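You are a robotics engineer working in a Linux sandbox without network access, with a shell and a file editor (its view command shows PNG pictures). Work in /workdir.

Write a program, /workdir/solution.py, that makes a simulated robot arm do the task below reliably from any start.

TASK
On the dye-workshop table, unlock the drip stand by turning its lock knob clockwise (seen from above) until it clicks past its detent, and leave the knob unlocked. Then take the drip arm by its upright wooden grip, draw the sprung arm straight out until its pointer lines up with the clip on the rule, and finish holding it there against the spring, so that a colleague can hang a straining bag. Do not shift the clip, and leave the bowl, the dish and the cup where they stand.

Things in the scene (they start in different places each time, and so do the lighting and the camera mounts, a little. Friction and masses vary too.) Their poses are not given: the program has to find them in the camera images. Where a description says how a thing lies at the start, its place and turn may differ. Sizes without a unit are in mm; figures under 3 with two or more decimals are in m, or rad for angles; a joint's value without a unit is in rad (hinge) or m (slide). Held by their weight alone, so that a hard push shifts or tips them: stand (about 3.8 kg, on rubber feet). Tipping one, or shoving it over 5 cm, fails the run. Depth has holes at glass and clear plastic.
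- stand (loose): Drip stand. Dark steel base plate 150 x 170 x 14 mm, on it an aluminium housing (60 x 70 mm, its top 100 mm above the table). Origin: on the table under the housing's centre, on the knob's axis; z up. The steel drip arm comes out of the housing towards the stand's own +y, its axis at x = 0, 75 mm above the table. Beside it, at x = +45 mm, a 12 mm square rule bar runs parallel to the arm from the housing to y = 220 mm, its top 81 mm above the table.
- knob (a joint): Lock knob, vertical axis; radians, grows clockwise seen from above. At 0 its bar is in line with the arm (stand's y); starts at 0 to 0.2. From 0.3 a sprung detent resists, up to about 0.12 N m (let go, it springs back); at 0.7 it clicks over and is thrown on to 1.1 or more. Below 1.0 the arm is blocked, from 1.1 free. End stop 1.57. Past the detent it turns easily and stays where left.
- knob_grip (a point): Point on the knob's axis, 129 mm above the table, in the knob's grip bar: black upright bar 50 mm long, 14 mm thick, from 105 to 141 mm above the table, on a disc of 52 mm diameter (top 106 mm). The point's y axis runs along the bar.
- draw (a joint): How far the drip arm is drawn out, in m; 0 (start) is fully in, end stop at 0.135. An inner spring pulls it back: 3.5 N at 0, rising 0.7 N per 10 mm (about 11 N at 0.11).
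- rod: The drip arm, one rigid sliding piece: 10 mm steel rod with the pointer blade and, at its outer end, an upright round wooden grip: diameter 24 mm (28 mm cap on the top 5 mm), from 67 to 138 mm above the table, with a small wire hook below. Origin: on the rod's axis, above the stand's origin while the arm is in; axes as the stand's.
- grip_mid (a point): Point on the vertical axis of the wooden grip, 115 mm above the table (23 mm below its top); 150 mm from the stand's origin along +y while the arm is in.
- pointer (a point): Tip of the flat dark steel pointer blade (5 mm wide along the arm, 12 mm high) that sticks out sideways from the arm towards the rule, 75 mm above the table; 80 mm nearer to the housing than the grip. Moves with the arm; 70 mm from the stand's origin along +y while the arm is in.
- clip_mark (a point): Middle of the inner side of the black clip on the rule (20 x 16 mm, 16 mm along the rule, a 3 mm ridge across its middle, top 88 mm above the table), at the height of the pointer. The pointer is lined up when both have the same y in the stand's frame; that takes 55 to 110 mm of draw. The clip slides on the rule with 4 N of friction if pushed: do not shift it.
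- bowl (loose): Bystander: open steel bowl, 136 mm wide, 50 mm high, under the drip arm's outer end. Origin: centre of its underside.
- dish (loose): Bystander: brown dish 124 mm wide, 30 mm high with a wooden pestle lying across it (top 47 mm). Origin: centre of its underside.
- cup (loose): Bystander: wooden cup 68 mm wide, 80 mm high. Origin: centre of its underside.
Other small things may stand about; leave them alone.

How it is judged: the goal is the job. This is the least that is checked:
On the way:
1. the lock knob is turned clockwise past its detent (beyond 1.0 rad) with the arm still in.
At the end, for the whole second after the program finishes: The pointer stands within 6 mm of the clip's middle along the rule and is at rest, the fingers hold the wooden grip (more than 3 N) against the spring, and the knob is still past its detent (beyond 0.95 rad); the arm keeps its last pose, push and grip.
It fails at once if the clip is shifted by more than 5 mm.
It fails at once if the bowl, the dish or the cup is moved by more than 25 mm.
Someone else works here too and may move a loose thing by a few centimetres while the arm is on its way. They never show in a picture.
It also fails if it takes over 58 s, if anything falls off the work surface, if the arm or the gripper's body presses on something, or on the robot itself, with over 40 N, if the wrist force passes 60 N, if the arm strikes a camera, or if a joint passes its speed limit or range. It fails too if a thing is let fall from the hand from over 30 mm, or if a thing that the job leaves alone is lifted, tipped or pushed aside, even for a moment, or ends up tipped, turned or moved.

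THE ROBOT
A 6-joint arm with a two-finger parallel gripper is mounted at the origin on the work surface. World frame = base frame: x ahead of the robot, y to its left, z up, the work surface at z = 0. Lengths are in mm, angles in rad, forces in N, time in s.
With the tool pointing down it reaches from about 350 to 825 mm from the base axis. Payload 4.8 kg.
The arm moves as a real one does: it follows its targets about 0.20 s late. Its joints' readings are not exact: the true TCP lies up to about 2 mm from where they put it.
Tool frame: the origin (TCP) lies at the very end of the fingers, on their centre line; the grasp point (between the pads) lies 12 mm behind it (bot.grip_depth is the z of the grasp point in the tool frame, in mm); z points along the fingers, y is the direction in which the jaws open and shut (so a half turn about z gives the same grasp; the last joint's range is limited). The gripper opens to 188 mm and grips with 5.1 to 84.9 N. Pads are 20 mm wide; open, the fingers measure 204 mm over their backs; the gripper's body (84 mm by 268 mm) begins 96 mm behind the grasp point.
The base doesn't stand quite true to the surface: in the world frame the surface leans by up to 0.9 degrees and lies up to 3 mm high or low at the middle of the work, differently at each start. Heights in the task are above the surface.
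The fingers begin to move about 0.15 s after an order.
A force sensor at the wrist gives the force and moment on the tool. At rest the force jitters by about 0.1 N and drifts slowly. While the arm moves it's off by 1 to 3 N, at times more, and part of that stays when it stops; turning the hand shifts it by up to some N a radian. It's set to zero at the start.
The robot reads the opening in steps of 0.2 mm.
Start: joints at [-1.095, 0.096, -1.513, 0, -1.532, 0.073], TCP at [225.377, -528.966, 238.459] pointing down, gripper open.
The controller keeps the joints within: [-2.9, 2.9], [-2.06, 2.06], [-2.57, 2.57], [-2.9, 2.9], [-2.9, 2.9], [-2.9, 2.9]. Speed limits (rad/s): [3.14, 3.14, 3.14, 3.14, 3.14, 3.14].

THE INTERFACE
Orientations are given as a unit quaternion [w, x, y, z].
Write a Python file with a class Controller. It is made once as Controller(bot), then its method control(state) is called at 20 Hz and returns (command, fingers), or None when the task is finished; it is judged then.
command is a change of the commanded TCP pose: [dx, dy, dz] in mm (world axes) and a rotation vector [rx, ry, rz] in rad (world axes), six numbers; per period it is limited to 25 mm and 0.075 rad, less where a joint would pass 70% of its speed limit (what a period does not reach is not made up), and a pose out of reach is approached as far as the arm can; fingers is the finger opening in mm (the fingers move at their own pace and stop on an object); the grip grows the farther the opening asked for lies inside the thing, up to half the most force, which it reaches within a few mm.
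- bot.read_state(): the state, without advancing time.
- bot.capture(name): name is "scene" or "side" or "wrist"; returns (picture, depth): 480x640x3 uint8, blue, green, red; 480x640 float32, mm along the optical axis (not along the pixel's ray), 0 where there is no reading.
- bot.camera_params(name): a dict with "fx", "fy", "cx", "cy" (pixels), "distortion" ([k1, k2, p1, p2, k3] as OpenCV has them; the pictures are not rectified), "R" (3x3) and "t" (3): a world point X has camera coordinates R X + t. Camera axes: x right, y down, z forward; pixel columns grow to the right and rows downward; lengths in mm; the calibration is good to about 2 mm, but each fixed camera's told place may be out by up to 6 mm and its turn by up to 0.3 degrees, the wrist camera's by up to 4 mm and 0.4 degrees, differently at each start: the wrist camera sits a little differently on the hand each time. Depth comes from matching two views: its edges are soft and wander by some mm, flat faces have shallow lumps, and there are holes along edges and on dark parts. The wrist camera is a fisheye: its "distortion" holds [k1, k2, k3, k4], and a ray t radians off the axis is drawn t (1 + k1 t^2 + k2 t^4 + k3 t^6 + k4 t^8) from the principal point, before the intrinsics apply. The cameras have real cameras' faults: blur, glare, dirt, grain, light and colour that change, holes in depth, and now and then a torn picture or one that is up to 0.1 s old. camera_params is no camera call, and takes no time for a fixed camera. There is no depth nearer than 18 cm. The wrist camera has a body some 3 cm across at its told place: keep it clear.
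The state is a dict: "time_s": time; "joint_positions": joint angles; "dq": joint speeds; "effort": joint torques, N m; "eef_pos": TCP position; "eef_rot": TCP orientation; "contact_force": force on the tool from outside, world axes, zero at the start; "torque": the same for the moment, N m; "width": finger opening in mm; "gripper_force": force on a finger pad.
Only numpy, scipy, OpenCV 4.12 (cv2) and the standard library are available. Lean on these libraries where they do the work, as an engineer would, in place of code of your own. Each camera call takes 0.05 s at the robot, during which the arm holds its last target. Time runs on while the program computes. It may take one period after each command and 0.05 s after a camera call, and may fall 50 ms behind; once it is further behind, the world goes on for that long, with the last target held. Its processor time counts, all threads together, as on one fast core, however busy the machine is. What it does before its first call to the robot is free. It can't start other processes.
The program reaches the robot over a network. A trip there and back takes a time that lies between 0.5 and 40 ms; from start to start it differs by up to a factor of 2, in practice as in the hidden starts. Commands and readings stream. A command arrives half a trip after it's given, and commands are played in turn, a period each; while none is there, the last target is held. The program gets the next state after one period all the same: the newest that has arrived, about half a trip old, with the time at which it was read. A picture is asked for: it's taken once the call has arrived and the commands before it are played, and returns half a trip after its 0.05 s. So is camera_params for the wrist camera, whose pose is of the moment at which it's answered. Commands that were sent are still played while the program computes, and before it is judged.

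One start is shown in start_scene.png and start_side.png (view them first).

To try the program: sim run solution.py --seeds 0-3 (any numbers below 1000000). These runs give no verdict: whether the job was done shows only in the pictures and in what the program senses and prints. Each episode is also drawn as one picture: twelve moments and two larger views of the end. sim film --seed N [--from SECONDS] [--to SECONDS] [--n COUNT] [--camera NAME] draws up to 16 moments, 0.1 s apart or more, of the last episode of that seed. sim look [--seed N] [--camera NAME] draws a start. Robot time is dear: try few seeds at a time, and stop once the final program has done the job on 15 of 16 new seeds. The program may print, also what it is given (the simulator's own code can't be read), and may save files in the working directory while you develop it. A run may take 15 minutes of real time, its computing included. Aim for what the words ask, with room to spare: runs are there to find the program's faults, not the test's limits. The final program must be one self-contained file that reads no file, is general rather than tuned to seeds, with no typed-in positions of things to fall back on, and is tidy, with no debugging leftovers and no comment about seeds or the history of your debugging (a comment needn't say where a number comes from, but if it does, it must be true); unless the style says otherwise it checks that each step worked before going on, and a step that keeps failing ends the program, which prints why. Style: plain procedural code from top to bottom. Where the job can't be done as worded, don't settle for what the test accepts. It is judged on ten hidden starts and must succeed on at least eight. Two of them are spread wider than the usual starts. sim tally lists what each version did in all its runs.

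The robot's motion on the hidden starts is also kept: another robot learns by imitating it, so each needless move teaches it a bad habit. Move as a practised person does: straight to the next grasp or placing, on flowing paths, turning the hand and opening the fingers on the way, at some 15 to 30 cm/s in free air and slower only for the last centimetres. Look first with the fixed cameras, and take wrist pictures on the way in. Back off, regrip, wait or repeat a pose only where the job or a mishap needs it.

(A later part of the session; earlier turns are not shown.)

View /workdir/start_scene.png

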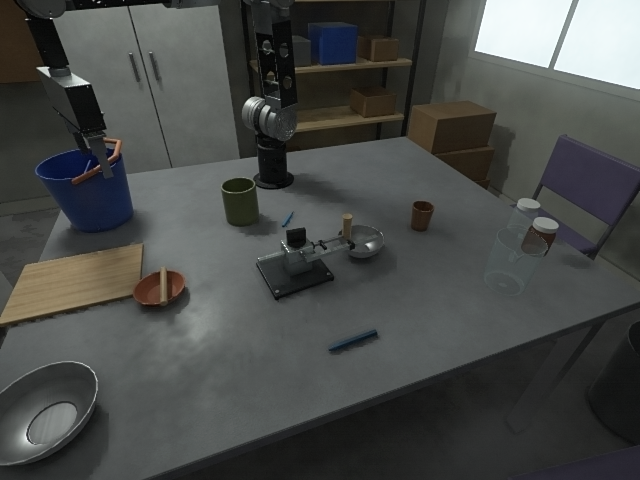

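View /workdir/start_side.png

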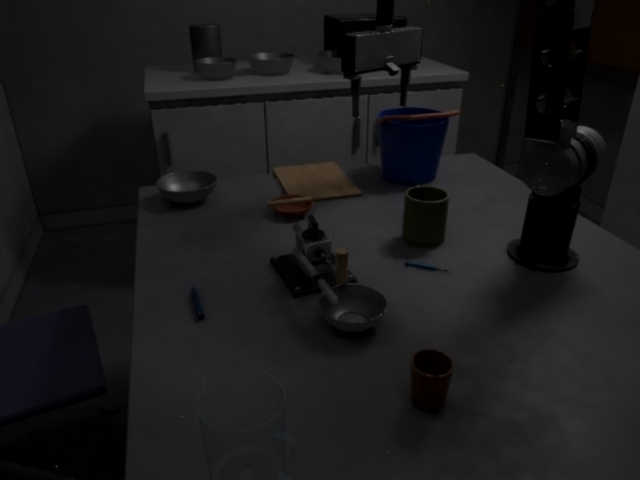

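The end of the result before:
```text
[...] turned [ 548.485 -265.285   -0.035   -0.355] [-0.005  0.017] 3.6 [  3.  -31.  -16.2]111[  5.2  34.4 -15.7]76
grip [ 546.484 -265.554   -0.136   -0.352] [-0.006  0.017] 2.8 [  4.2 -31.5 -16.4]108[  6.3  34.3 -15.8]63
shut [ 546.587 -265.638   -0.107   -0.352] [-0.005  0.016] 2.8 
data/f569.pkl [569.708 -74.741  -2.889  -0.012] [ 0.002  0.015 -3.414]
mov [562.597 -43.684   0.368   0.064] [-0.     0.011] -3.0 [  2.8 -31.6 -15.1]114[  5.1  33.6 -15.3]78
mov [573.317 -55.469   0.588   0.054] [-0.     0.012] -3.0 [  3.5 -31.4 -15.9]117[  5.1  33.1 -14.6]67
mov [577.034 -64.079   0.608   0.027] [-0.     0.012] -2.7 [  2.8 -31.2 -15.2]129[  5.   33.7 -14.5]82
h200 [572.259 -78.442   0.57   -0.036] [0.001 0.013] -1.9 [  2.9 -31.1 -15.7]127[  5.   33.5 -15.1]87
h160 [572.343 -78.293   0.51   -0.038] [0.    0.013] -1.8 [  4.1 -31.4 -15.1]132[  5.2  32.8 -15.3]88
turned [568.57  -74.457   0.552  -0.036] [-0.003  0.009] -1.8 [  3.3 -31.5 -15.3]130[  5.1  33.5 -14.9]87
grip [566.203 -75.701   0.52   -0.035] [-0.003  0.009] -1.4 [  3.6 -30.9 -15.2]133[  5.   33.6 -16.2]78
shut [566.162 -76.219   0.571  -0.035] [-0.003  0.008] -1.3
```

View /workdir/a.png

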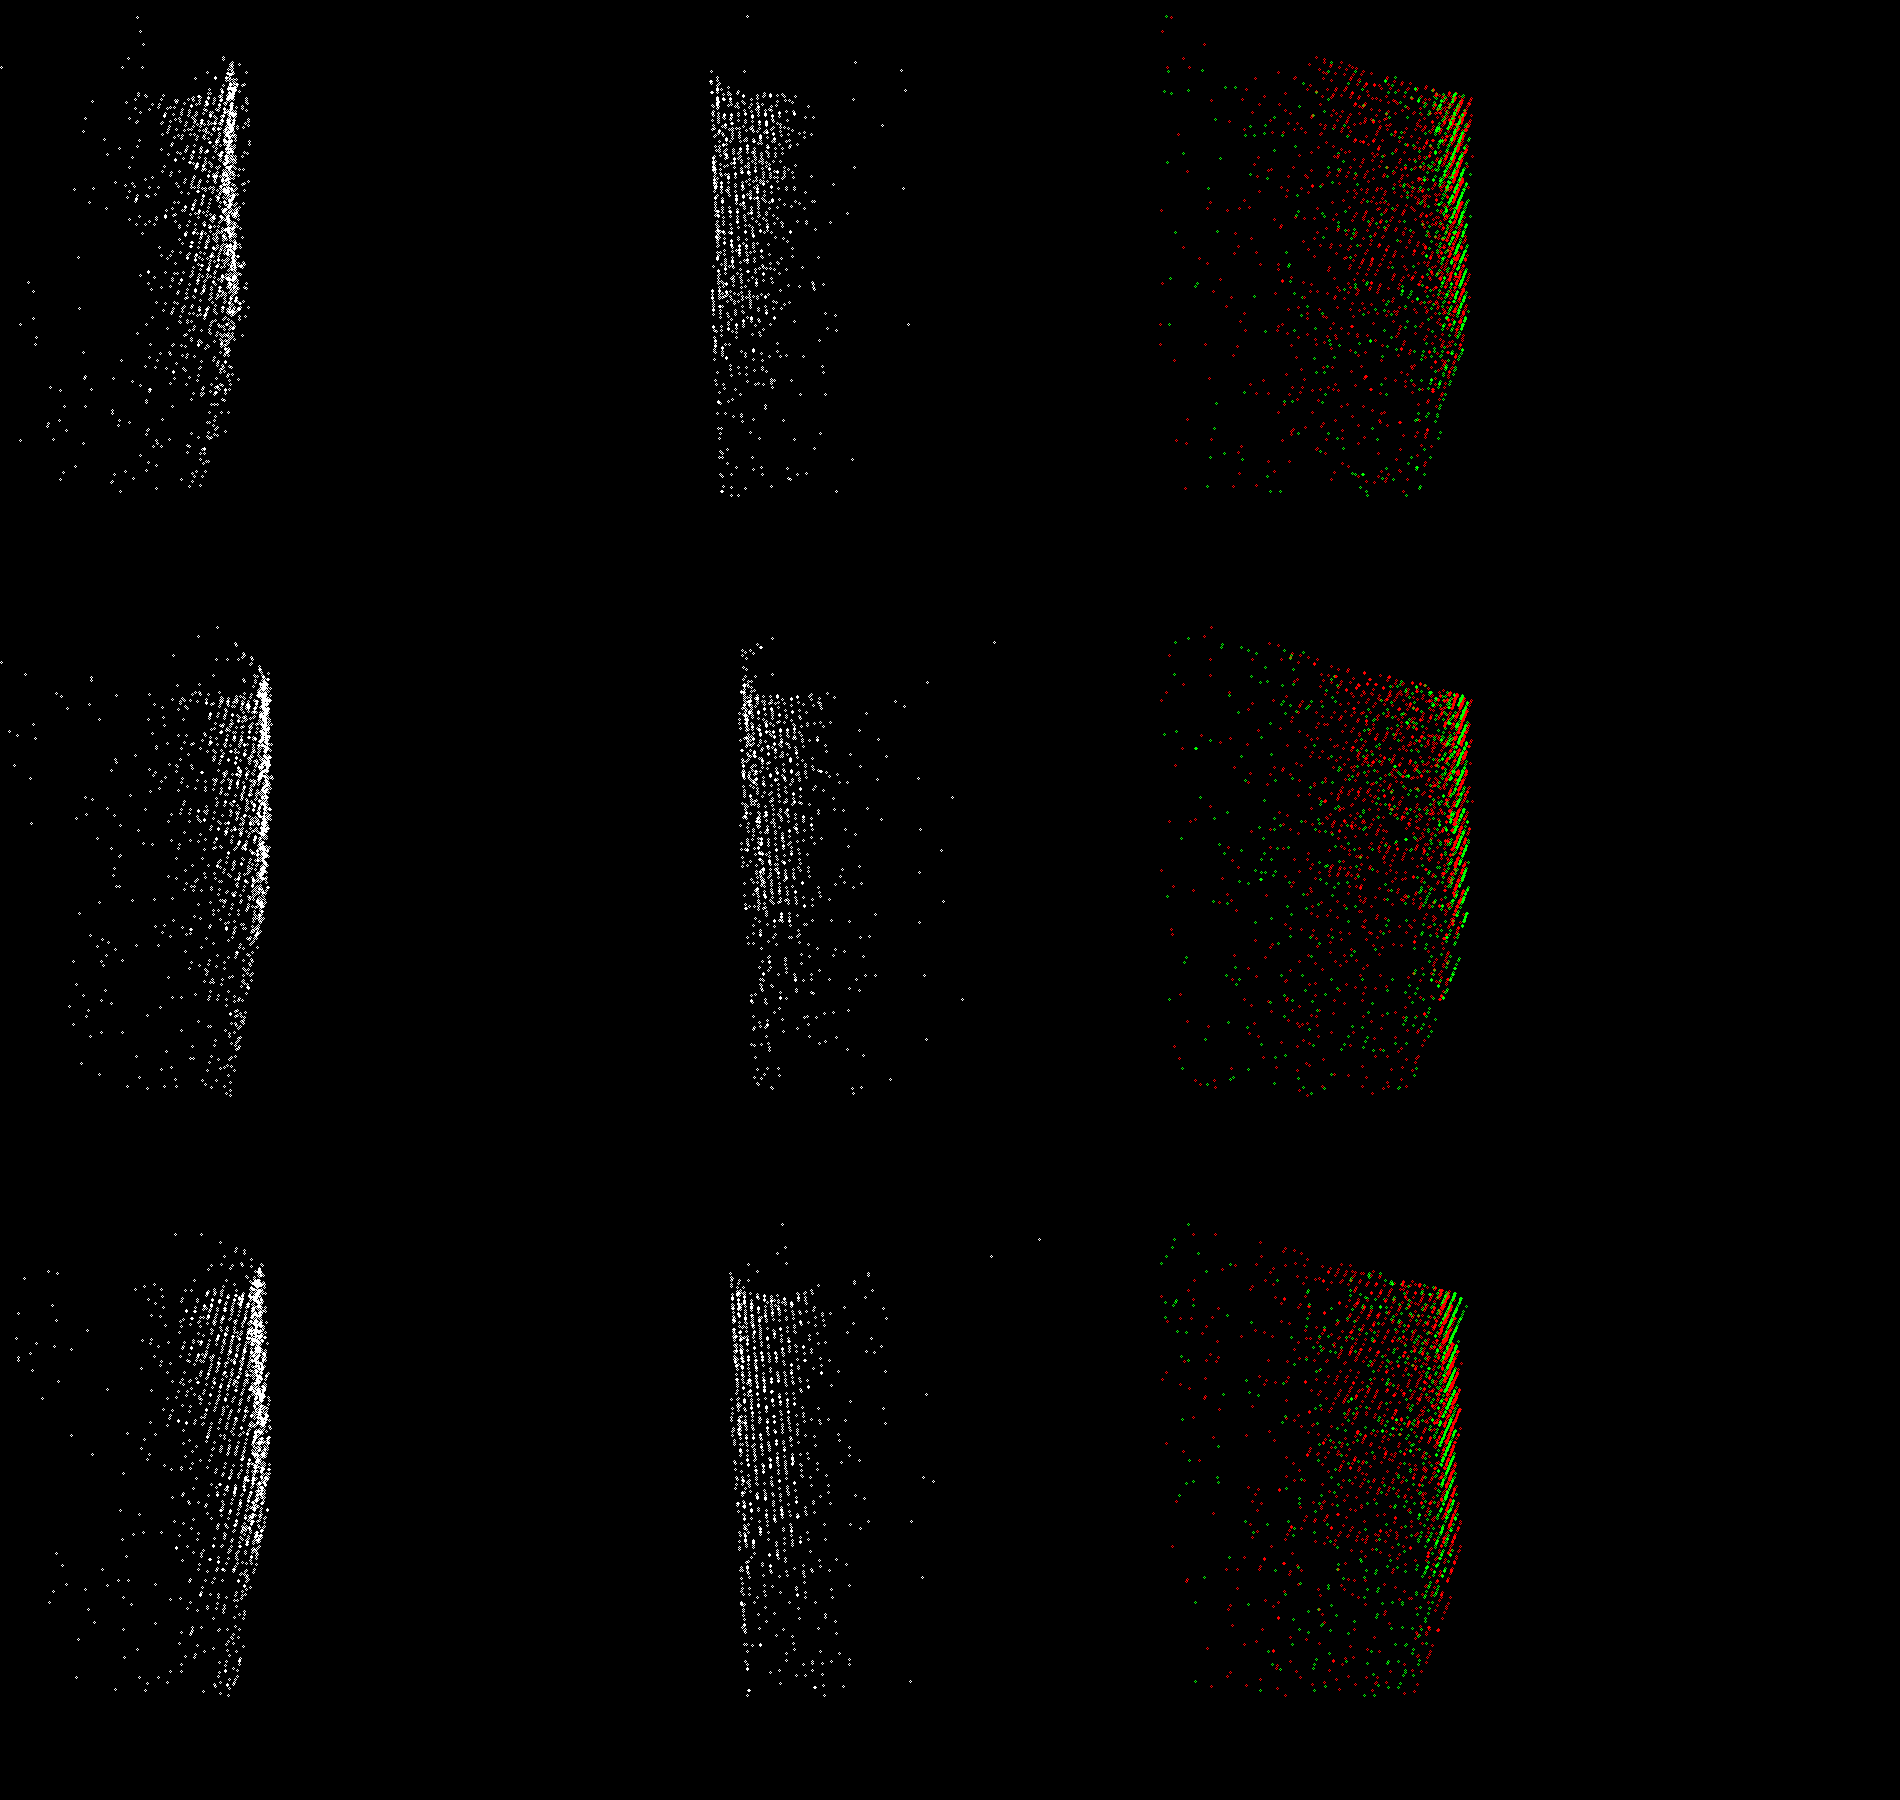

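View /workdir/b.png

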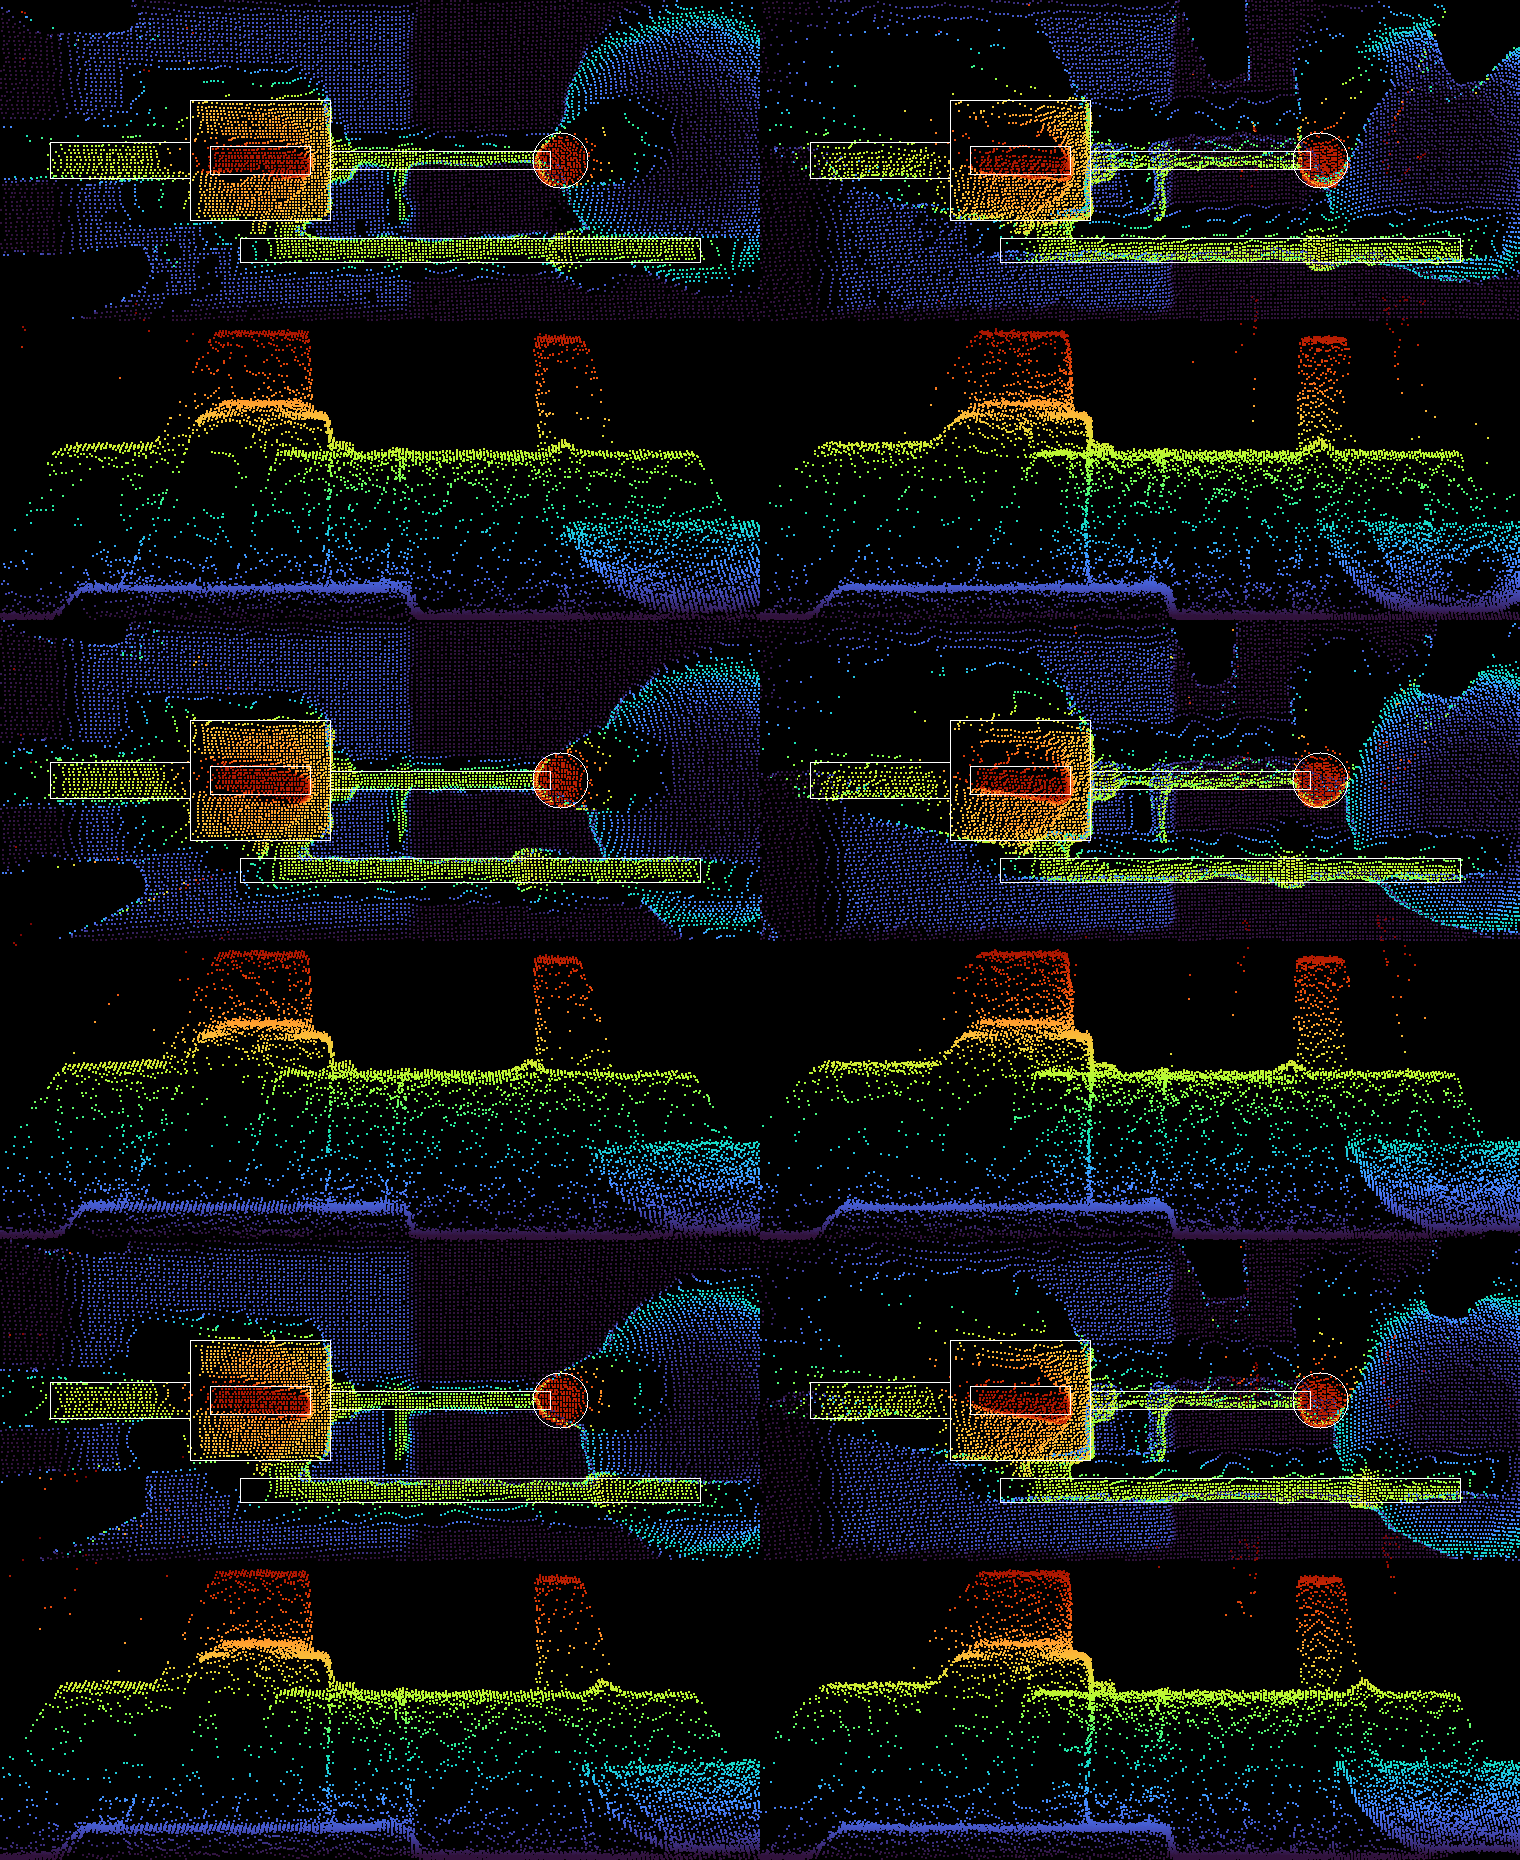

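```bash
cd /workdir; cat > solution.py <<'E'
"""Unlock the drip stand, draw its arm out to the clip and hold it there.

The stand is found by fitting a model of it to depth pictures: first a fixed
camera's, then the wrist camera's on the way in. The steps that move the robot
are generators which yield one command a period; job() runs them in order.
Units are mm, rad, N and s. A hand pose is [x, y, z, yaw], fingers pointing down.
"""
from types import SimpleNamespace

import cv2
import numpy as np
from scipy.optimize import least_squares
from scipy.signal.windows import tukey
from scipy.spatial.transform import Rotation

# The robot.
PERIOD = 0.05
PICTURE_TIME = 0.05
START_POSE = np.array([225.377, -528.966, 238.459, -1.168])
STEP_LIMIT = np.array([14.0, 14.0, 14.0, 0.074])
LAST_JOINT_RANGE = 2.75
TRAVEL_SPEED, TURN_SPEED = 270.0, 1.4
XY_YAW, Z, YAW, XYZ = [0, 1, 3], [2], [3], [0, 1, 2]
FINGER_HALF = np.array([10.0, 6.0, 40.0])
FORCE_LIMIT = 18.0

# The stand in its own frame; a box is its centre and its half sizes.
HOUSING = (0, 0, 57), (30, 35, 43)
RULE = (45, 113, 75), (6, 107, 6)
ROD = (0, 90, 75), (4.5, 55, 4.5)
TUBE = (0, -68, 75), (9, 34, 9)
KNOB_BAR = (0, 0, 123), (7, 25, 18)
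POINTER = (17, 70, 75), (15, 2.5, 6)
KNOB_GRASP = np.array([0.0, 0.0, 129.0])
GRIP_GRASP = np.array([0.0, 150.0, 115.0])
BAR_THICKNESS, GRIP_DIAMETER, CAP_DIAMETER = 14.0, 24.0, 28.0
POINTER_Y = 70.0
CLIP_RANGE = (120.0, 185.0)

# The job.
CLEAR_HEIGHT = 158.0  # fingertips pass over the knob and the grip at this height
OPENING = 54.0
KNOB_GOAL, KNOB_FREE = 1.42, 1.15
LINED_UP = 2.0
TRIES = 3

# The search for the stand in a plan view of the table.
CELL, TEMPLATE_RADIUS, TEMPLATE_CENTRE = 6.0, 29, np.array([0.0, 60.0, 0.0])
LAYERS = (60, 105), (112, 150), (160, 260)


class Failure(Exception):
    """A step did not work and the job cannot go on."""


# ---------------------------------------------------------------- geometry

def wrap(angle):
    return (angle + np.pi) % (2 * np.pi) - np.pi


def about_z(angle):
    c, s = np.cos(angle), np.sin(angle)
    return np.array([[c, -s, 0], [s, c, 0], [0, 0, 1]])


def tool_rotation(state):
    return Rotation.from_quat(state["eef_rot"], scalar_first=True)


def to_world(stand, point):
    return stand.origin + point @ stand.axes.T


def to_stand(stand, point):
    return (point - stand.origin) @ stand.axes


def within(points, low, high):
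    return ((points > low) & (points < high)).all(axis=1)


def thin_out(points, count):
    return points[::max(1, len(points) // count)]


def solid_distance(excess):
    """Signed distance to a solid, given the excess over its size along each axis."""
    return np.sqrt((np.maximum(excess, 0) ** 2).sum(0)) + np.minimum(excess.max(0), 0)


def box_distance(points, centre, half):
    return solid_distance(np.ascontiguousarray((np.abs(points - centre) - half).T))


def post_distance(points, y, radius, bottom, top):
    x_, y_, z_ = points.T
    return solid_distance(np.array([np.hypot(x_, y_ - y) - radius,
                                    np.maximum(bottom - z_, z_ - top)]))


def part_distances(points, knob, draw):
    """Distances of stand-frame points to housing, rule, grip and the lesser parts."""
    return np.array([box_distance(points, *HOUSING),
                     box_distance(points, *RULE),
                     post_distance(points, GRIP_GRASP[1] + draw, 12.5, 67, 138),
                     box_distance(points, *ROD),
                     box_distance(points, *TUBE),
                     post_distance(points, 0, 26, 90, 106),
                     box_distance(points @ about_z(-knob), *KNOB_BAR)])


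# ---------------------------------------------------------------- seeing

def intrinsics(params):
    return np.array([[params["fx"], 0, params["cx"]], [0, params["fy"], params["cy"]], [0, 0, 1]])


def pixel_rays(params, fisheye, stride):
    """Rays, scaled to depth 1, through every stride-th pixel."""
    pixels = np.dstack(np.meshgrid(np.arange(0.0, 640, stride), np.arange(0.0, 480, stride)))
    undistort = cv2.fisheye.undistortPoints if fisheye else cv2.undistortPoints
    flat = undistort(pixels.reshape(-1, 1, 2), intrinsics(params), np.asarray(params["distortion"]))
    return np.dstack([flat.reshape(pixels.shape), np.ones(pixels.shape[:2])])


def make_templates():
    """Plan views of the stand at each turn: positive where a layer is filled, negative beside."""
    side = 2 * TEMPLATE_RADIUS + 1
    cells = (np.mgrid[:side, :side].reshape(2, -1).T - TEMPLATE_RADIUS) * CELL
    templates = {}
    for yaw in np.radians(np.arange(-180, 180, 6)):
        points = np.c_[cells, np.zeros(len(cells))] @ about_z(yaw) + TEMPLATE_CENTRE
        near = within(points[:, :2], (-65, -110), (85, 230))
        layers = []
        for height, weight in (78, 1.0), (128, 2.0):
            distance = part_distances(points + (0, 0, height), 0.1, 0).min(0)
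            layers.append(weight * (distance < 6) - 0.7 * (near & (distance > 14)))
        templates[yaw] = np.float32(np.stack(layers + [-1.0 * near], -1).reshape(side, side, 3))
    return templates


def search_stand(points, templates):
    """Rough [x, y, z, yaw] of the stand among points levelled to the table."""
    points = points[(points[:, 2] > LAYERS[0][0]) & (points[:, 2] < LAYERS[-1][1])]
    if len(points) < 50:
        return None
    corner = points[:, :2].min(0) - TEMPLATE_RADIUS * CELL
    cells = np.round((points[:, :2] - corner) / CELL).astype(int)
    plan = np.zeros((*(cells.max(0) + TEMPLATE_RADIUS + 2), 3), np.float32)
    for layer, (low, high) in enumerate(LAYERS):
        rows, columns = cells[(points[:, 2] > low) & (points[:, 2] < high)].T
        plan[rows, columns, layer] = 1
    matches = []
    for yaw, template in templates.items():
        _, score, _, place = cv2.minMaxLoc(cv2.matchTemplate(plan, template, cv2.TM_CCORR))
        matches.append((score, place[::-1], yaw))
    _, cell, yaw = max(matches)
    centre = corner + (np.array(cell) + TEMPLATE_RADIUS) * CELL
    return np.r_[np.r_[centre, 0] - about_z(yaw) @ TEMPLATE_CENTRE, yaw]


def fit_table(points):
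    """A frame on the table's surface, or None if too little of it shows."""
    low = thin_out(points[np.abs(points[:, 2]) < 35], 1500)
    if len(low) < 200:
        return None
    design, flat = np.c_[low[:, :2], np.ones(len(low))], slice(None)
    for tolerance in 10, 6, 4, 3, 3:
        plane = np.linalg.lstsq(design[flat], low[flat, 2], rcond=None)[0]
        flat = np.abs(design @ plane - low[:, 2]) < tolerance
    return SimpleNamespace(origin=np.array([0, 0, plane[2]]),
                           axes=Rotation.from_rotvec([plane[1], -plane[0], 0]).as_matrix())


def fit_stand(points, table, pose, knob, draw, noise):
    """Refine a rough pose on levelled points; None unless the model then explains them."""
    def distances(pose, sample):
        return part_distances((sample - pose[:3]) @ about_z(pose[3]), knob, draw)

    def upper_parts(pose):
        return points[within((points - pose[:3]) @ about_z(pose[3]), (-45, -105, 68), (65, 225, 150))]

    for gate, scale, count in (16, 2 * noise, 200), (4 * noise, noise, 600):
        sample = thin_out(upper_parts(pose), count)
        sample = sample[np.abs(distances(pose, sample).min(0)) < gate]
        if len(sample) < 60:
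            return None
        pose = least_squares(lambda p: distances(p, sample).min(0), pose, loss="soft_l1",
                             f_scale=scale, x_scale=[1, 1, 1, 0.01], ftol=1e-3, max_nfev=8).x
    close = np.abs(distances(pose, upper_parts(pose))) < 2.5 * noise
    needed = close[:2] if draw > 0 else close[:3]
    if needed.sum(1).min() < 8 or close.any(0).mean() < 0.7:
        return None
    return SimpleNamespace(origin=to_world(table, pose[:3]), yaw=wrap(pose[3]),
                           axes=table.axes @ about_z(pose[3]))


def find_stand(bot, templates):
    """The stand as a fixed camera sees it, anywhere within the arm's reach."""
    for name in ("scene", "side") * TRIES:
        params = bot.camera_params(name)
        depth = bot.capture(name)[1]
        points = (pixel_rays(params, False, 1)[depth > 0] * depth[depth > 0, None] - params["t"]) @ params["R"]
        reach = np.hypot(points[:, 0], points[:, 1])
        points = points[(reach > 200) & (reach < 950) & (points[:, 0] > 150)]
        table = fit_table(points)
        if table is None:
            continue
        points = to_stand(table, points)
        pose = search_stand(points, templates)
        stand = None if pose is None else fit_stand(points, table, pose, 0.1, 0, noise=3.0)
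        if stand:
            return stand
    raise Failure("the fixed cameras do not show the stand")


def mount_wrist_camera(bot):
    """The wrist camera's lens and its told place on the hand; the arm must be at rest."""
    params = bot.camera_params("wrist")
    state = bot.read_state()
    hand = tool_rotation(state).as_matrix()
    return SimpleNamespace(params=params, axes=hand.T @ params["R"].T,
                           told=(-params["t"] @ params["R"] - state["eef_pos"]) @ hand,
                           errors=[])


def mount_error(points, width):
    """How far from their true place the open fingers appear in tool-frame points, or None."""
    points = points[within(points, (-16, -width / 2 - 16, -38), (20, width / 2 + 16, -14))]
    side = np.sign(points[:, 1])
    if min((side > 0).sum(), (side < 0).sum()) < 20:
        return None
    centres = np.outer(side, [0, width / 2 + FINGER_HALF[1], 0]) - (0, 0, FINGER_HALF[2])
    fit = least_squares(lambda e: box_distance(points - (*e, 0), centres, FINGER_HALF), [0.0, 0.0],
                        loss="cauchy", f_scale=1.0, ftol=1e-3, max_nfev=12)
    return np.r_[fit.x, 0] if np.abs(fit.x).max() < 8 else None


def wrist_view(arm):
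    """A wrist picture with the camera's pose and the world points seen, less the fingers."""
    camera = arm.camera
    before = arm.bot.read_state()
    picture, depth = arm.bot.capture("wrist")
    after = arm.bot.read_state()
    share = np.clip(1 - PICTURE_TIME / max(after["time_s"] - before["time_s"], 1e-3), 0, 1)
    position = (1 - share) * before["eef_pos"] + share * after["eef_pos"]
    hand = Rotation.concatenate([tool_rotation(before), tool_rotation(after)])
    hand = hand.mean([1 - share, share]).as_matrix()

    seen = (depth > 0) & camera.useful
    points = (camera.rays[seen] * depth[seen, None]) @ camera.axes.T + camera.told
    width = after["width"]
    if abs(width - OPENING) < 1 and position[2] > CLEAR_HEIGHT - 10:
        error = mount_error(points, width)
        if error is not None:
            camera.errors.append(error)
    error = np.median(camera.errors, axis=0) if camera.errors else np.zeros(3)
    points = points - error
    fingers = (np.abs(points[:, 0]) < 22) & (np.abs(points[:, 1]) > width / 2 - 4) & (points[:, 2] < 6)
    return SimpleNamespace(picture=picture, points=points[~fingers] @ hand.T + position,
                           origin=position + hand @ (camera.told - error), axes=hand @ camera.axes)


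def best_value(values, distances):
    """The value whose distances(value) put the most points on a surface."""
    return values[np.argmax([np.exp(-(distances(value) / 1.5) ** 2).sum() for value in values])]


def measure_knob(points):
    """The knob's angle from stand-frame points on its bar, or None."""
    bar = thin_out(points[within(points, (-30, -30, 132), (30, 30, 146))], 150)
    if len(bar) < 25:
        return None
    return best_value(np.arange(-0.2, 1.8, 0.02), lambda a: box_distance(bar @ about_z(-a), *KNOB_BAR))


def measure_pointer(points, draw):
    """The pointer's y from stand-frame points on its blade, or None."""
    y = POINTER_Y + draw
    blade = points[within(points, (9, y - 22, 70), (31, y + 22, 86))]
    if len(blade) < 12:
        return None
    draws = draw + np.arange(-20, 20, 0.25)
    return POINTER_Y + best_value(draws, lambda d: box_distance(blade - (0, d, 0), *POINTER))


def measure_clip(view, params, stand, points):
    """The clip's y: the dark stretch of the rule, if the rule is also higher there; or None."""
    ys = np.arange(CLIP_RANGE[0] - 20, CLIP_RANGE[1] + 20, 0.5)
    strip = np.stack(np.meshgrid(np.arange(42.0, 49.0), ys, [83.0]), -1).reshape(-1, 1, 3)
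    pixels = cv2.fisheye.projectPoints(to_stand(view, to_world(stand, strip)), np.zeros(3), np.zeros(3),
                                       intrinsics(params), np.asarray(params["distortion"]))[0]
    grey = np.float32(cv2.cvtColor(view.picture, cv2.COLOR_BGR2GRAY))
    shade = cv2.remap(grey, np.float32(pixels.reshape(len(ys), -1, 2)), None, cv2.INTER_LINEAR).mean(1)

    def stretch(centre, near, far):
        return shade[(np.abs(ys - centre) >= near) & (np.abs(ys - centre) <= far)].mean()

    centres = ys[(ys >= CLIP_RANGE[0]) & (ys <= CLIP_RANGE[1])]
    contrast = [1 - stretch(y, 0, 8) / (stretch(y, 8.5, 15) + 1) for y in centres]
    clip = centres[np.argmax(contrast)]
    top = points[within(points, (40, ys[0], 76), (50, ys[-1], 92))]
    on_clip = np.abs(top[:, 1] - clip) < 5
    if max(contrast) < 0.12 or not 0 < on_clip.sum() < len(top):
        return None
    return clip if np.median(top[on_clip, 2]) > np.median(top[:, 2]) + 1.5 else None


def look(arm, scene, draw=0.0):
    """Update the scene from one wrist picture; False if the stand was not recognised."""
    view = wrist_view(arm)
    old = scene.stand
    points = view.points[within(to_stand(old, view.points), (-170, -190, -40), (190, 320, 170))]
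    table = fit_table(points)
    if table is None:
        return False
    levelled = to_stand(table, points)
    levelled = levelled[levelled[:, 2] > 55]
    pose = np.r_[to_stand(table, old.origin)[:2], 0, old.yaw]
    stand = fit_stand(levelled, table, pose, scene.knob, draw, noise=1.2)
    if stand is None:
        similar = {yaw: t for yaw, t in scene.templates.items() if abs(wrap(yaw - old.yaw)) < 0.55}
        pose = search_stand(levelled, similar)
        stand = None if pose is None else fit_stand(levelled, table, pose, scene.knob, draw, noise=1.2)
    if stand is None:
        return False
    scene.stand = stand
    points = to_stand(stand, to_world(table, levelled))
    knob = measure_knob(points)
    scene.knob = scene.knob if knob is None else knob
    scene.clip = measure_clip(view, arm.camera.params, stand, points)
    if scene.clip is not None:
        scene.clips.append(scene.clip)
    scene.pointer = measure_pointer(points, draw) if draw > 0 else None
    return True


# ---------------------------------------------------------------- moving
# arm.pose is the pose commanded so far and arm.steps the changes planned for the
# coming periods. Strokes are added on top of each other, so that they blend.

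def goal(arm):
    return arm.pose + arm.steps.sum(0)


def stroke(arm, axes, target, seconds, delay=0.0, ramps=1.0):
    """Plan a smooth move of these axes to the target; ramps is the share not at full speed."""
    first, count = round(delay / PERIOD), max(1, round(seconds / PERIOD))
    profile = tukey(count + 2, ramps)[1:-1]
    change = (target - goal(arm))[axes]
    arm.steps = np.pad(arm.steps, ((0, max(0, first + count - len(arm.steps))), (0, 0)))
    arm.steps[first:first + count, axes] += np.outer(profile / profile.sum(), change)


def time_left(arm, axes):
    return PERIOD * len(np.trim_zeros(np.abs(arm.steps[:, axes]).sum(1), "b"))


def halt(arm):
    """Drop the plan and command the place where the hand is now."""
    arm.steps = np.r_[arm.state["eef_pos"] - arm.pose[:3], 0][None]


def tick(arm, extra=(0, 0, 0)):
    """Send one period's command; what exceeds the step limit goes into the next."""
    wanted = arm.steps[:1].sum(0) + (*extra, 0)
    step = np.clip(wanted, -STEP_LIMIT, STEP_LIMIT)
    arm.steps = arm.steps[1:]
    if (step != wanted).any():
        arm.steps = arm.steps if len(arm.steps) else np.zeros((1, 4))
        arm.steps[0] += wanted - step
    arm.pose = arm.pose + step
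    yield np.r_[step[:3], 0, 0, step[3]], arm.opening


def wait(arm, seconds):
    for _ in range(round(seconds / PERIOD)):
        yield from tick(arm)


def give_way(force, directions, deadband):
    """A small step that yields to the force along each of the directions (rows)."""
    along = directions @ force
    return np.clip(0.02 * (along - np.clip(along, -deadband, deadband)), -0.3, 0.3) @ directions


def grasp_pose(arm, scene, point, turn):
    """The hand pose on a stand-frame point, with its jaws as for a knob at angle turn."""
    position = to_world(scene.stand, point + (0, 0, arm.bot.grip_depth))
    return np.r_[position, arm.yaw_middle + wrap(scene.stand.yaw + arm.side - turn - arm.yaw_middle)]


def knob_pose(arm, scene):
    return grasp_pose(arm, scene, KNOB_GRASP, scene.knob)


def grip_pose(arm, scene):
    """Jaws along the rod, 1 mm outward, so that closing draws the rod and spares the stand."""
    return grasp_pose(arm, scene, GRIP_GRASP + (0, 1, 0), np.pi / 2)


def clear_pose(scene):
    return np.r_[to_world(scene.stand, np.array([0, 0, CLEAR_HEIGHT])), 0]


def choose_side(arm, stand):
    """Of the two ways to put the hand on the knob, take one that the last joint allows."""
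    arm.yaw_middle = np.arctan2(stand.origin[1], stand.origin[0])
    joint = wrap(stand.yaw + np.pi / 2 - arm.yaw_middle) - np.array([0, np.pi / 2])
    arm.side = np.pi / 2 if np.abs(joint).max() < LAST_JOINT_RANGE else -np.pi / 2


# ---------------------------------------------------------------- the steps

def reach_over_knob(arm, scene):
    """Sweep to the knob, turning the hand and sinking on the way, with one look in flight."""
    arm.opening = OPENING
    target = knob_pose(arm, scene)
    change = target - arm.pose
    seconds = max(np.hypot(*change[:2]) / TRAVEL_SPEED, abs(change[3]) / TURN_SPEED, 1.0) / 0.8
    stroke(arm, XY_YAW, target, seconds, ramps=0.4)
    stroke(arm, Z, clear_pose(scene), 1.6, delay=max(0, seconds - 1.1))
    yield from wait(arm, seconds - 0.45)
    if look(arm, scene):
        stroke(arm, XY_YAW, knob_pose(arm, scene), 0.5)


def hop_to(arm, scene, target):
    """Let go, rise clear and arc over to above the target."""
    arm.opening = OPENING
    for _ in range(20):
        if arm.state["width"] > CAP_DIAMETER + 4 or time_left(arm, Z):
            break
        yield from tick(arm)
    stroke(arm, Z, clear_pose(scene) + 18, 0.55)
    stroke(arm, XY_YAW, target, 0.95, delay=0.3, ramps=0.8)
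    stroke(arm, Z, clear_pose(scene), 0.75, delay=0.85)


def line_up(arm, scene, pose_of):
    """Look as the sideways motion dies away, until the fingers can straddle the target."""
    for _ in range(2 * TRIES):
        yield from wait(arm, time_left(arm, XY_YAW) + 0.15)
        if look(arm, scene):
            target = pose_of(arm, scene)
            miss = np.hypot(*(target - goal(arm))[:2])
            stroke(arm, XY_YAW, target, 0.3 + miss / 150)
            if miss < 10:
                return
    raise Failure("the wrist camera does not show the stand at rest below the hand")


def lower(arm, scene, pose_of, size):
    """Lower the fingers round a thing, trimming by a last look; False if they meet something."""
    rest = arm.state["contact_force"]
    stroke(arm, Z, pose_of(arm, scene), 0.8)
    for period in range(round(0.9 / PERIOD)):
        if period == 8:
            if look(arm, scene):
                target = pose_of(arm, scene)
                if np.hypot(*(target - goal(arm))[:2]) > 12:
                    return False
                stroke(arm, XY_YAW, target, 0.3)
        if period == 13:
            arm.opening = size + 7
        if np.linalg.norm(arm.state["contact_force"] - rest) > 10:
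            halt(arm)
            return False
        yield from tick(arm)
    return True


def close_on(arm, smallest, largest, force):
    """Close gently, centring on what is touched, up to this grip force; False on a miss."""
    yield from wait(arm, 0.1)
    arm.rest_force = arm.state["contact_force"]
    jaws = tool_rotation(arm.state).as_matrix()[:, 1][None]
    for _ in range(round(3 / PERIOD)):
        push = arm.state["contact_force"] - arm.rest_force
        if arm.state["gripper_force"] > force:
            return smallest - 3 < arm.state["width"] < largest + 4
        if arm.state["width"] < smallest - 4:
            return False
        if abs(jaws[0] @ push) < 6:
            arm.opening = max(arm.opening - 0.9, smallest - 6, arm.state["width"] - 7)
        yield from tick(arm, give_way(push, jaws, 2.0))
    return False


def turn_knob(arm, scene):
    """Turn the held knob clockwise, yielding sideways so as to stay on its axis."""
    target = grasp_pose(arm, scene, KNOB_GRASP, KNOB_GOAL)
    seconds = 0.5 + abs(target[3] - arm.pose[3]) / 1.3
    stroke(arm, YAW, target, seconds, ramps=0.6)
    rest_torque = arm.state["torque"][2]
    for _ in range(round((seconds + 0.1) / PERIOD)):
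        push = arm.state["contact_force"] - arm.rest_force
        if np.linalg.norm(push) > FORCE_LIMIT or abs(arm.state["torque"][2] - rest_torque) > 0.7:
            halt(arm)
            break
        yield from tick(arm, give_way(push, np.eye(3)[:2], 3.0))
    scene.knob = KNOB_GOAL - (arm.pose[3] - target[3])


def unlock(arm, scene):
    """Turn the knob past its detent; ends above the grip with the knob seen to be free."""
    for _ in range(TRIES):
        yield from line_up(arm, scene, knob_pose)
        held = ((yield from lower(arm, scene, knob_pose, BAR_THICKNESS))
                and (yield from close_on(arm, BAR_THICKNESS, BAR_THICKNESS, 10)))
        if held:
            yield from turn_knob(arm, scene)
            yield from hop_to(arm, scene, grip_pose(arm, scene))
            yield from line_up(arm, scene, grip_pose)
            if scene.knob > KNOB_FREE:
                return
        print("the knob is still locked" if held else "missed the knob's bar")
        yield from hop_to(arm, scene, knob_pose(arm, scene))
    raise Failure("the knob could not be unlocked")


def take_grip(arm, scene):
    for _ in range(TRIES):
        if ((yield from lower(arm, scene, grip_pose, CAP_DIAMETER))
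                and (yield from close_on(arm, GRIP_DIAMETER, CAP_DIAMETER, 12))):
            arm.opening = GRIP_DIAMETER - 6
            return
        print("missed the grip")
        yield from hop_to(arm, scene, grip_pose(arm, scene))
        yield from line_up(arm, scene, grip_pose)
    raise Failure("the grip could not be taken")


def drawn(arm, scene, position):
    return to_stand(scene.stand, position)[1] - GRIP_GRASP[1]


def slide(arm, scene, distance):
    """Move the held rod along itself, yielding across it, and come to rest."""
    axes = scene.stand.axes
    seconds = 0.35 + abs(distance) / 100
    stroke(arm, XYZ, arm.pose + np.r_[distance * axes[:, 1], 0], seconds)
    for _ in range(round((seconds + 0.4) / PERIOD)):
        push = arm.state["contact_force"] - arm.rest_force
        if np.linalg.norm(push) > FORCE_LIMIT + 4:
            halt(arm)
            yield from wait(arm, 0.2)
            raise Failure("the drip arm is jammed")
        yield from tick(arm, give_way(push, axes.T[[0, 2]], 3.0))
    if arm.state["gripper_force"] < 5 or arm.state["width"] < GRIP_DIAMETER - 4:
        raise Failure("the grip slipped out of the fingers")


def draw_to_clip(arm, scene):
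    """Draw the rod out, then see that the pointer is at the clip and trim it if not."""
    for _ in range(TRIES):
        if not scene.clips:
            look(arm, scene)
    if not scene.clips:
        raise Failure("the clip was not seen on the rule")
    yield from slide(arm, scene, np.median(scene.clips) - POINTER_Y - drawn(arm, scene, arm.pose[:3]))
    readings = []
    for _ in range(4 * TRIES):
        seen = look(arm, scene, drawn(arm, scene, arm.state["eef_pos"]))
        if seen and scene.pointer is not None:
            readings.append((scene.clip or np.median(scene.clips)) - scene.pointer)
            short = np.median(readings)
            if abs(short) <= LINED_UP:
                return short
            if len(readings) == 3:
                yield from slide(arm, scene, short)
                readings = []
        yield from tick(arm)
    raise Failure("the pointer was not seen to line up with the clip")


def job(arm, scene):
    arm.camera = mount_wrist_camera(arm.bot)
    arm.camera.rays = pixel_rays(arm.camera.params, True, 1)
    arm.camera.useful = np.hypot(arm.camera.rays[..., 0], arm.camera.rays[..., 1]) < 1.6
    scene.stand = find_stand(arm.bot, scene.templates)
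    choose_side(arm, scene.stand)
    yield from reach_over_knob(arm, scene)
    yield from unlock(arm, scene)
    yield from take_grip(arm, scene)
    short = yield from draw_to_clip(arm, scene)
    if scene.knob < KNOB_FREE:
        raise Failure("the knob is no longer unlocked")
    print(f"holding the arm: pointer {abs(short):.1f} mm from the clip, knob at {scene.knob:.2f} rad")


class Controller:
    def __init__(self, bot):
        self.arm = SimpleNamespace(bot=bot, pose=START_POSE, steps=np.zeros((0, 4)), opening=OPENING)
        self.scene = SimpleNamespace(templates=make_templates(), knob=0.1, clips=[])
        self.script = job(self.arm, self.scene)

    def control(self, state):
        self.arm.state = state
        try:
            return next(self.script, None)
        except Failure as reason:
            print("stopped:", reason)
            return None
E
cat > off.py <<'E'
import pickle,glob,time,numpy as np,cv2
cv2.setNumThreads(1)
import solution as S
from types import SimpleNamespace as N
np.set_printoptions(suppress=True,precision=2,linewidth=200)
T=S.make_templates()
class B:
    def camera_params(s,n):return s.p[n]
    def capture(s,n):s.st=s.st2;s.n=n;return s.im[n]
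    def read_state(s):return s.st
b=B();b.st2=None
for f in sorted(glob.glob('data/p*.pkl')):
    d=pickle.load(open(f,'rb'))
    for c in('scene','side'):
        b.p={n:d[c+'_p'] for n in('scene','side')};b.im={n:d[c][0] for n in('scene','side')}
        t=time.process_time()
        try:s=S.find_stand(b,T);print(c,s.origin,round(s.yaw,3),round(time.process_time()-t,3))
        except S.Failure as e:print(c,e)
for f in sorted(glob.glob('data/f*.pkl')):
    log,pics,x0,pl=pickle.load(open(f,'rb'))
    b.p={'scene':pics[0][3]};b.im={'scene':pics[0][2]}
    sc=N(templates=T,knob=.1,clips=[],stand=S.find_stand(b,T));print(f,sc.stand.origin,sc.stand.yaw)
    b.p['wrist']=pics[4][3];b.st=pics[4][6];arm=N(bot=b,camera=S.mount_wrist_camera(b));S.OPENING=60
    t=time.process_time();arm.camera.rays=S.pixel_rays(arm.camera.params,True,1);print('rays',time.process_time()-t)
    arm.camera.useful=np.hypot(arm.camera.rays[...,0],arm.camera.rays[...,1])<1.6
    for tag,n,im,p,a,bb,c in pics:
        if n!='wrist':continue
        b.st,b.st2,b.im=a,bb,{'wrist':im};t=time.process_time();ok=S.look(arm,sc);t=time.process_time()-t
        print(tag,ok,S.to_world(sc.stand,S.KNOB_GRASP),'%.3f knob %.2f'%(sc.stand.yaw,sc.knob),getattr(sc,'clip',0),arm.camera.errors[-1],'t %.3f'%t)
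E
OMP_NUM_THREADS=1 python3 off.py
```

```text
scene [ 474.87 -274.5    -9.01] 0.048 0.63
side [ 473.29 -279.77    0.87] 0.057 0.473
scene [508.83 -24.92   1.62] 0.276 0.637
side [502.64 -29.43  -1.52] 0.292 0.691
scene [ 548.26 -266.83    8.48] -0.328 0.743
side [ 543.43 -261.48    2.68] -0.442 0.599
scene [569.85 -74.39  -5.13] -0.009 0.676
side [582.4  -69.44  -5.17] -0.007 0.688
scene [613.03 -80.19   4.17] -0.282 0.705
side [624.42 -87.36   3.91] -0.31 0.573
scene [ 530.88 -261.61   -1.53] -0.158 0.588
side [ 529.45 -264.62   -3.7 ] -0.169 0.591
data/f510.pkl [508.83 -24.92   1.62] 0.2763275646352339
rays 0.0503031079999996
mov True [507.84 -23.04 130.94] 0.256 knob 0.08 None [-2.42 -3.62  0.  ] t 0.099
mov True [506.52 -23.23 130.43] 0.256 knob 0.08 149.0 [-2.72 -3.59  0.  ] t 0.100
mov True [504.64 -22.89 130.29] 0.253 knob 0.14 149.5 [-3.12 -3.72  0.  ] t 0.076
h200 True [503.3  -23.96 130.63] 0.248 knob 0.12 150.5 [-2.87 -3.43  0.  ] t 0.069
h160 True [503.92 -23.69 130.59] 0.255 knob 0.02 149.5 [-2.78 -4.04  0.  ] t 0.080
turned True [503.89 -23.51 130.68] 0.254 knob 0.04 149.0 [-2.84 -3.62  0.  ] t 0.091
grip True [502.68 -26.02 130.45] 0.259 knob 0.12 150.0 [-2.75 -3.78  0.  ] t 0.118
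shut True [502.49 -25.96 130.39] 0.257 knob 0.12 150.5 [-2.75 -3.78  0.  ] t 0.102
data/f549.pkl [ 548.26 -266.83    8.48] -0.328285128357789
rays 0.03642567500000027
mov True [ 552.85 -267.    133.3 ] -0.353 knob 0.34 133.0 [-2.36  0.45  0.  ] t 0.090
mov True [ 552.69 -265.33  132.63] -0.340 knob -0.00 133.0 [-2.39  0.67  0.  ] t 0.085
mov True [ 551.11 -266.85  132.41] -0.346 knob 0.28 134.0 [-2.5   0.91  0.  ] t 0.078
h200 True [ 550.37 -266.31  132.62] -0.348 knob 0.14 133.5 [-2.43  0.52  0.  ] t 0.096
h160 True [ 551.18 -266.9   132.56] -0.352 knob 0.02 134.0 [-2.65  0.62  0.  ] t 0.074
turned True [ 551.59 -265.45  132.52] -0.355 knob 0.16 132.5 [-2.7   0.35  0.  ] t 0.077
grip True [ 548.99 -266.39  131.67] -0.351 knob 0.12 135.0 [-2.43  0.47  0.  ] t 0.083
shut True [ 549.08 -266.59  131.71] -0.349 knob 0.12 135.0 [-2.43  0.47  0.  ] t 0.077
data/f569.pkl [569.85 -74.39  -5.13] -0.00879773611924195
rays 0.04186403000000105
mov True [576.78 -76.67 127.64] -0.024 knob 0.14 None [-3.74  0.05  0.  ] t 0.096
mov True [574.91 -75.58 127.91] -0.034 knob 0.16 171.0 [-3.89  0.04  0.  ] t 0.101
mov True [573.79 -74.46 127.96] -0.033 knob 0.24 170.5 [-3.94 -0.23  0.  ] t 0.104
h200 True [572.2  -74.9  127.71] -0.036 knob 0.26 172.0 [-3.94 -0.49  0.  ] t 0.109
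h160 True [572.23 -74.7  127.83] -0.043 knob 0.24 171.5 [-3.75 -0.19  0.  ] t 0.111
turned True [572.38 -74.73 127.77] -0.032 knob 0.12 170.0 [-3.7   0.02  0.  ] t 0.101
grip True [570.14 -76.42 128.21] -0.034 knob 0.14 171.5 [-3.82 -0.23  0.  ] t 0.098
shut True [569.99 -76.59 128.19] -0.033 knob 0.14 171.5 [-3.82 -0.23  0.  ] t 0.085
```

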